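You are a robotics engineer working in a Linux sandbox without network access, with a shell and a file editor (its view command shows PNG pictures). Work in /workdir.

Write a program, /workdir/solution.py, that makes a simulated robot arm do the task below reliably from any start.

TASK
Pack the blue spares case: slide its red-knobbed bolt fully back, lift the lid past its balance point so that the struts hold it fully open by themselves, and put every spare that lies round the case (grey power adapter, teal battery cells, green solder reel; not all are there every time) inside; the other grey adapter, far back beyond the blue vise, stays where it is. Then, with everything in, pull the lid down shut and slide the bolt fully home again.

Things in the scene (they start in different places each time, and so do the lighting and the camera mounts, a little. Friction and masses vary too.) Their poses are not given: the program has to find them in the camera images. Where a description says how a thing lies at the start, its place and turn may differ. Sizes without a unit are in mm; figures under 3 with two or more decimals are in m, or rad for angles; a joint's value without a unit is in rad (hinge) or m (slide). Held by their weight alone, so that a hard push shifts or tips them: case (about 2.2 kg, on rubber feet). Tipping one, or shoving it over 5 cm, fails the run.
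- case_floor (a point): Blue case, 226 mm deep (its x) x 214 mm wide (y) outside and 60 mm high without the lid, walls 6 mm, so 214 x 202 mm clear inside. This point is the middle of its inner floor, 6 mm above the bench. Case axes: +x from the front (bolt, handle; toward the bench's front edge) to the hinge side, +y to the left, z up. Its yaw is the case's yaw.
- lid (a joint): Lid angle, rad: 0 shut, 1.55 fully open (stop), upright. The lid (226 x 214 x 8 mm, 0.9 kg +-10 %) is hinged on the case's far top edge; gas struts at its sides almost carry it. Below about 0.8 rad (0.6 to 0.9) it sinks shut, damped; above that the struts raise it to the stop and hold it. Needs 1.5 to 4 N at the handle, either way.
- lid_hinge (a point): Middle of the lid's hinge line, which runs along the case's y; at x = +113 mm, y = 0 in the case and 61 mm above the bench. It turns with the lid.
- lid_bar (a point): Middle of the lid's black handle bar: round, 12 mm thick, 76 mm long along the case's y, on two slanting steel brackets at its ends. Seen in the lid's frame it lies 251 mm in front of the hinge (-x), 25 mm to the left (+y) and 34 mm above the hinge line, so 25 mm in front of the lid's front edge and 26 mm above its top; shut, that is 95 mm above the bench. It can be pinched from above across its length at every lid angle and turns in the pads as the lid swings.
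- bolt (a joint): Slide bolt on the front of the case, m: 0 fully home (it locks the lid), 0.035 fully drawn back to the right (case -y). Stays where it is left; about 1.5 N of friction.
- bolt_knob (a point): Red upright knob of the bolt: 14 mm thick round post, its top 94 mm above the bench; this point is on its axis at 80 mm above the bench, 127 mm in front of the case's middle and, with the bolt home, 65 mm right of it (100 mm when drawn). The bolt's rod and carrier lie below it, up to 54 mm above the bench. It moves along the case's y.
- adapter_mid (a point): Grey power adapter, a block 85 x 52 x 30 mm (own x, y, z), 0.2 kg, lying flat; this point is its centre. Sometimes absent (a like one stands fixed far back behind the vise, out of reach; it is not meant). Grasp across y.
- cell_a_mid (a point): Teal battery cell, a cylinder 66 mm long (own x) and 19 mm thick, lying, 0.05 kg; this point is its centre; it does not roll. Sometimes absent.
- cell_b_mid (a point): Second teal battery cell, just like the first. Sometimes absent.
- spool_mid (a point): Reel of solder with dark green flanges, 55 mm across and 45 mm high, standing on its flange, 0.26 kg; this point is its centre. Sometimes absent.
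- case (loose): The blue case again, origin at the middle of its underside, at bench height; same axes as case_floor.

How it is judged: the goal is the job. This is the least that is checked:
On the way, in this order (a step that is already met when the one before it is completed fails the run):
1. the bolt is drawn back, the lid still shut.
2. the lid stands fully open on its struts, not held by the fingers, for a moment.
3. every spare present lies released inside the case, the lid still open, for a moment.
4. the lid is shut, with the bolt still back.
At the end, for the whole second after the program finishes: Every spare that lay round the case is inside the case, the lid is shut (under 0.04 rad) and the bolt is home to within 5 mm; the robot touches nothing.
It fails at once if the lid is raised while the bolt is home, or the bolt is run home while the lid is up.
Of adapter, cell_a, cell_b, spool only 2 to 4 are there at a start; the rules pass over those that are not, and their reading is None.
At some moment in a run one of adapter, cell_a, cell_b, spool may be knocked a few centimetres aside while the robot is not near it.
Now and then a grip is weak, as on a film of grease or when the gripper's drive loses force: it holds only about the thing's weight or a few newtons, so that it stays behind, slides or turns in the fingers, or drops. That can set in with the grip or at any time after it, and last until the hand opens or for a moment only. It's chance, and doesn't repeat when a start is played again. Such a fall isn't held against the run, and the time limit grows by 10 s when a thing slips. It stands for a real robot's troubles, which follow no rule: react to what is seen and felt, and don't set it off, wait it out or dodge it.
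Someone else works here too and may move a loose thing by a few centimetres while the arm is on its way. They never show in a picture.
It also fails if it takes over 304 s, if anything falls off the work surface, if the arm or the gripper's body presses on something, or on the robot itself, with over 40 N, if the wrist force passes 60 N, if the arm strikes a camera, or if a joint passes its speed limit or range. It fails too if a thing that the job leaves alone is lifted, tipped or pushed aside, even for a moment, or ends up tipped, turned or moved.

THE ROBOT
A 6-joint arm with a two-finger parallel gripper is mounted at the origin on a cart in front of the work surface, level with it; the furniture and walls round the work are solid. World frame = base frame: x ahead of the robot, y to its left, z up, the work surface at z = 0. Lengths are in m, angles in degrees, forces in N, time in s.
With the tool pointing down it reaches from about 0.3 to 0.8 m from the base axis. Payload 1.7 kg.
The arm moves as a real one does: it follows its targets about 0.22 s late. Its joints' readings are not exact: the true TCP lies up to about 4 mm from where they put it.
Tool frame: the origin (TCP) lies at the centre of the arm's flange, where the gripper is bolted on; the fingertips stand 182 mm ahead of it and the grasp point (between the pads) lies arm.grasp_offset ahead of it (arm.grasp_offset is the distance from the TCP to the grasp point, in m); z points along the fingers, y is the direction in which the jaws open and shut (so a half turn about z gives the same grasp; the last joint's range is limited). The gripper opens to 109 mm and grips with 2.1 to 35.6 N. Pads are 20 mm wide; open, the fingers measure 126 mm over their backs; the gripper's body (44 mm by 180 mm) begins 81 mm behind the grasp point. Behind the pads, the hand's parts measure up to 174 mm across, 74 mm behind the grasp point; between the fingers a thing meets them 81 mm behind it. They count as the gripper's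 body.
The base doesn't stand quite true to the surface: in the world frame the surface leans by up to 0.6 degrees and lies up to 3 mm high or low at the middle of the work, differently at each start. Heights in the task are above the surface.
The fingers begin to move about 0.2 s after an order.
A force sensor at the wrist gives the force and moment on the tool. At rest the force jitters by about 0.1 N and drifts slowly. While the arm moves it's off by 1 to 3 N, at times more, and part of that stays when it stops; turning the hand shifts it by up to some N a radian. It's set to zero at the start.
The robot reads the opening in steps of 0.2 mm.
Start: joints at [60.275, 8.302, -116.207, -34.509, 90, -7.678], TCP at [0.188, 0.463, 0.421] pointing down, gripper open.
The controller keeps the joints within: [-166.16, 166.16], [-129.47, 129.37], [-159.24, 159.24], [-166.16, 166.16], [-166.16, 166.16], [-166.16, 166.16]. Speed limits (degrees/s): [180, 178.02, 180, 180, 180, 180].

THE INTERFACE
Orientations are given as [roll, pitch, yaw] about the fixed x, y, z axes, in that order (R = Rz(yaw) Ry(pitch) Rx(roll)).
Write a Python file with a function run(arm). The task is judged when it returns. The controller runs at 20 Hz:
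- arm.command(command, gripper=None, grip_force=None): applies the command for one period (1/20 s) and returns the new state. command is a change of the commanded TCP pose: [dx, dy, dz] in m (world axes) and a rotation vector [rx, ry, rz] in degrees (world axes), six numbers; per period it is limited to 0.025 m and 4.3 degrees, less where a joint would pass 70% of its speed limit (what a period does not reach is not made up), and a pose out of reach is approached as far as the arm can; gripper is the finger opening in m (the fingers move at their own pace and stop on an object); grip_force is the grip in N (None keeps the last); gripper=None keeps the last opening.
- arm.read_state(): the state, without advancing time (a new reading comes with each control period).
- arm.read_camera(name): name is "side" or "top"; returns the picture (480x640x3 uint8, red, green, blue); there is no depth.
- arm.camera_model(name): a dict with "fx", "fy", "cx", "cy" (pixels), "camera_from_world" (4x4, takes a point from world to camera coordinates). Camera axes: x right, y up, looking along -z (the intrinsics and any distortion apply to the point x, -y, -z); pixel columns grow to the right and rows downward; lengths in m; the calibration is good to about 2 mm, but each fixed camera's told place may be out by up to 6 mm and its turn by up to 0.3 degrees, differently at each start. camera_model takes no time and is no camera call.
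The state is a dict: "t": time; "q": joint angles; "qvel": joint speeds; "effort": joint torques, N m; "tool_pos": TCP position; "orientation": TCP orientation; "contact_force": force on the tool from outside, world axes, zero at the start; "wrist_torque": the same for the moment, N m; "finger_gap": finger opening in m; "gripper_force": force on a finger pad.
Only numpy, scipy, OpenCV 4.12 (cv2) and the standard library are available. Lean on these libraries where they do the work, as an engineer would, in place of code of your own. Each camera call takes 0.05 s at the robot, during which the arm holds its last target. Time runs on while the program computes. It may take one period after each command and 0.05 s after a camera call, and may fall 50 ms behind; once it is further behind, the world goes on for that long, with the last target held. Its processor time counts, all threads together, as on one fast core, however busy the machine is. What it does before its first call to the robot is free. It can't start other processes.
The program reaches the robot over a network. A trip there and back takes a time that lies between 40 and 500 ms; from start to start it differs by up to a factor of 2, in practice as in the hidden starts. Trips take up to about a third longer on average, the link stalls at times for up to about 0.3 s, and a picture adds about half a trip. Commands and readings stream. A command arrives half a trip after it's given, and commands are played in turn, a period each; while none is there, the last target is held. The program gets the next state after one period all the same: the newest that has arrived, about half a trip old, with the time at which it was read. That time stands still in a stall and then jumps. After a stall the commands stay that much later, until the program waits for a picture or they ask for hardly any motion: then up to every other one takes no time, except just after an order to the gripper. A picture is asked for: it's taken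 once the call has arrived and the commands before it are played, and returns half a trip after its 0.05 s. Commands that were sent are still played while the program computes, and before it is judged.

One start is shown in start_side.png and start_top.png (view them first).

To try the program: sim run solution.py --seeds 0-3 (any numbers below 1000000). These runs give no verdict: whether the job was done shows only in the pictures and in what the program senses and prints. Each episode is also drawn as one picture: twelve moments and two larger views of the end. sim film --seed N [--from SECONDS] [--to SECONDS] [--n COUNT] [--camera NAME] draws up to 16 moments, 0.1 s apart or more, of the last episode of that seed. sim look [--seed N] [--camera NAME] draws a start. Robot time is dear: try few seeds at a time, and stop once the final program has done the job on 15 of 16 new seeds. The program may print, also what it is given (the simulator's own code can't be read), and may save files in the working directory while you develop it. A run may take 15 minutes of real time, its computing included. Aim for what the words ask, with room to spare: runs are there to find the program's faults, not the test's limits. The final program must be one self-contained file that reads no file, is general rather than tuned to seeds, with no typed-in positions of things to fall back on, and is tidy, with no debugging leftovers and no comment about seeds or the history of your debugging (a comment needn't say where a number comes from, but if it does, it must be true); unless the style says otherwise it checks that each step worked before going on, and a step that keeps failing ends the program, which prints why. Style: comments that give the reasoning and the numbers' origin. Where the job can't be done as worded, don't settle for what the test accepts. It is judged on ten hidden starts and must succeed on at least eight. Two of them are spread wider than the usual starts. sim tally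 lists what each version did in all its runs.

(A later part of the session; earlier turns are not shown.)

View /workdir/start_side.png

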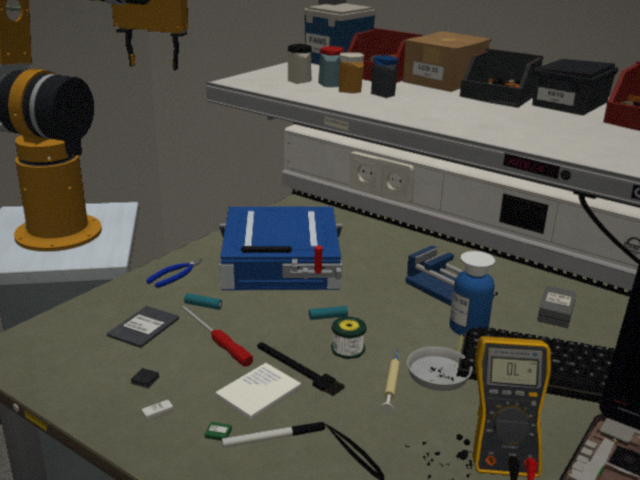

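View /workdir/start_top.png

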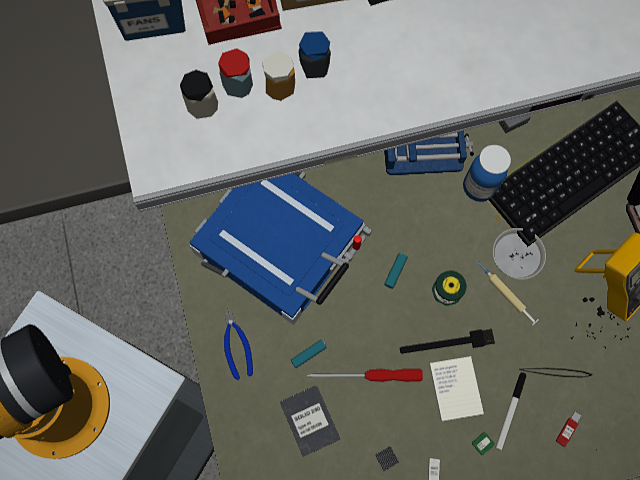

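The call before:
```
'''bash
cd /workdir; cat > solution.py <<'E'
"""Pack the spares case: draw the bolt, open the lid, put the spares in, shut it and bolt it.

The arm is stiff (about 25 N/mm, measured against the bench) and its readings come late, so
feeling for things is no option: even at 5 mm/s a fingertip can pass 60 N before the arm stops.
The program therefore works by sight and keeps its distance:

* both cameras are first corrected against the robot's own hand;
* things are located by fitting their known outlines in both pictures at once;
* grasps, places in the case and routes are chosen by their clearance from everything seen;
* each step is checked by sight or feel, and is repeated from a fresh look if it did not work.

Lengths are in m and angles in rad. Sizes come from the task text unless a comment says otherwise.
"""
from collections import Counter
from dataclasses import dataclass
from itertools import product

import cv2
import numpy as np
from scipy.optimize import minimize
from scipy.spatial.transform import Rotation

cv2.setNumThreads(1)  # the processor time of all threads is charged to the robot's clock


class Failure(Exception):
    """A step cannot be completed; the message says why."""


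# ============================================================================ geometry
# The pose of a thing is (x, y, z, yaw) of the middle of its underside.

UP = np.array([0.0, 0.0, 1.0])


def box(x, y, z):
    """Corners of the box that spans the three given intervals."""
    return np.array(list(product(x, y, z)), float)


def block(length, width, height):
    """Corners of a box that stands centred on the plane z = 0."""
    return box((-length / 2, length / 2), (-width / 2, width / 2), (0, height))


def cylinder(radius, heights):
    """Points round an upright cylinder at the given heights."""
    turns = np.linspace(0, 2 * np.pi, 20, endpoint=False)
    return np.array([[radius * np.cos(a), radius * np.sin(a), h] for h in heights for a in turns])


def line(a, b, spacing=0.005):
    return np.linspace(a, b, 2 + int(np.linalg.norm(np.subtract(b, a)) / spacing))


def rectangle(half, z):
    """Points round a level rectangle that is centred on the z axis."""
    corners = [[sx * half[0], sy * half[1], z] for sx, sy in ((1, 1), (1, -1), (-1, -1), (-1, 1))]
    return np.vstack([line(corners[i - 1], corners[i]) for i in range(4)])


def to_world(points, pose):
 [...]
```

View /workdir/pics/z.png

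```text
case [ 0.4987 -0.133   0.0061  1.5314] touch [array([ 0.3549, -0.3552,  0.0059]), array([ 0.47  , -0.47  ,  0.0057])] lid 0.0050000000000000044 bolt -4.336808689942018e-18
   spool [ 0.5249 -0.4467  0.0041  0.    ]
   cell [ 0.3283 -0.2729  0.0061  0.2691]
   cell [ 0.5482 -0.3432  0.0049  2.3552]
   adapter [ 0.4565 -0.3537  0.0039  1.958 ]
 lid 0.0050000000000000044 bolt 0.03549999999999997 False (array([ 0.4991, -0.133 ,  0.0061,  1.5342]), np.float64(0.407643586397171)) 0.4054417908191681 [ 0.4991 -0.133   0.0061  1.5335]
 lid 1.55 bolt 0.03449999999999997 False (array([ 0.499 , -0.1337,  0.0061,  1.5278]), np.float64(0.3951369374990463)) 0.39083246886730194 [ 0.499  -0.1338  0.0061  1.5281]
4245 0.6074398429999999 0.012987535000000161
    adapter [ 0.4566 -0.3537  0.0229 -1.1813  0.    ] 0.076 0.01 1 2 [0.02  0.04  0.028] -180 0.36469794899999997
case [ 0.4374 -0.1379  0.0049  1.5356] touch [array([ 0.3151, -0.3149,  0.0054]), array([ 0.495 , -0.47  ,  0.0042])] lid 3.469446951953614e-18 bolt 0.001999999999999994
   cell [ 0.5951 -0.2418  0.0037  1.5055]
   cell [ 0.55   -0.382   0.0038  1.8326]
   adapter [ 0.4052 -0.3667  0.0045  2.6846]
 lid 3.469446951953614e-18 bolt 0.03599999999999997 False (array([ 0.4372, -0.1379,  0.0049,  1.5352]), np.float64(0.4086602032184601)) 0.40832915902137756 [ 0.4372 -0.1379  0.0049  1.5355]
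 lid 1.55 bolt 0.03449999999999997 False (array([ 0.4369, -0.1387,  0.0049,  1.5345]), np.float64(0.3807935416698456)) 0.3723634332418442 [ 0.4368 -0.1388  0.0049  1.5331]
3373 0.509371754 0.011019743000000304
    cell [ 0.55   -0.382   0.0195 -1.3064  0.    ] 0.043 0.01 1 2 [0.02   0.05   0.0247] -180 0.21934714200000016
case [ 0.4627 -0.1147 -0.002   1.4517] touch [array([ 0.385 , -0.405 , -0.0006]), array([ 0.495 , -0.47  ,  0.0002])] lid -0.0049999999999999975 bolt 0.0004999999999999952
   spool [ 0.6236 -0.2279 -0.0008  0.    ]
   cell [ 0.542  -0.3723 -0.0013  1.3248]
   cell [ 0.3321 -0.3309 -0.0022  2.4126]
   adapter [ 0.4571 -0.3238 -0.0017  0.8353]
 lid 0.0050000000000000044 bolt 0.03499999999999997 False (array([ 0.4626, -0.1147, -0.002 ,  1.4518]), np.float64(0.3863161504268646)) 0.38646410405635834 [ 0.4627 -0.1147 -0.002   1.4517]
 lid 0.0050000000000000044 bolt 0.03449999999999997 False (array([ 0.4626, -0.1144, -0.002 ,  1.4494]), np.float64(0.3837487995624542)) 0.3825106620788574 [ 0.4625 -0.1144 -0.002   1.4495]
3799 0.5384052090000004 0.012145251999999829
    cell [ 0.3854 -0.3114  0.0138 -0.7305  0.    ] 0.043 0.01 1 2 [0.03   0.05   0.0247] -180 0.4010307709999985
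```

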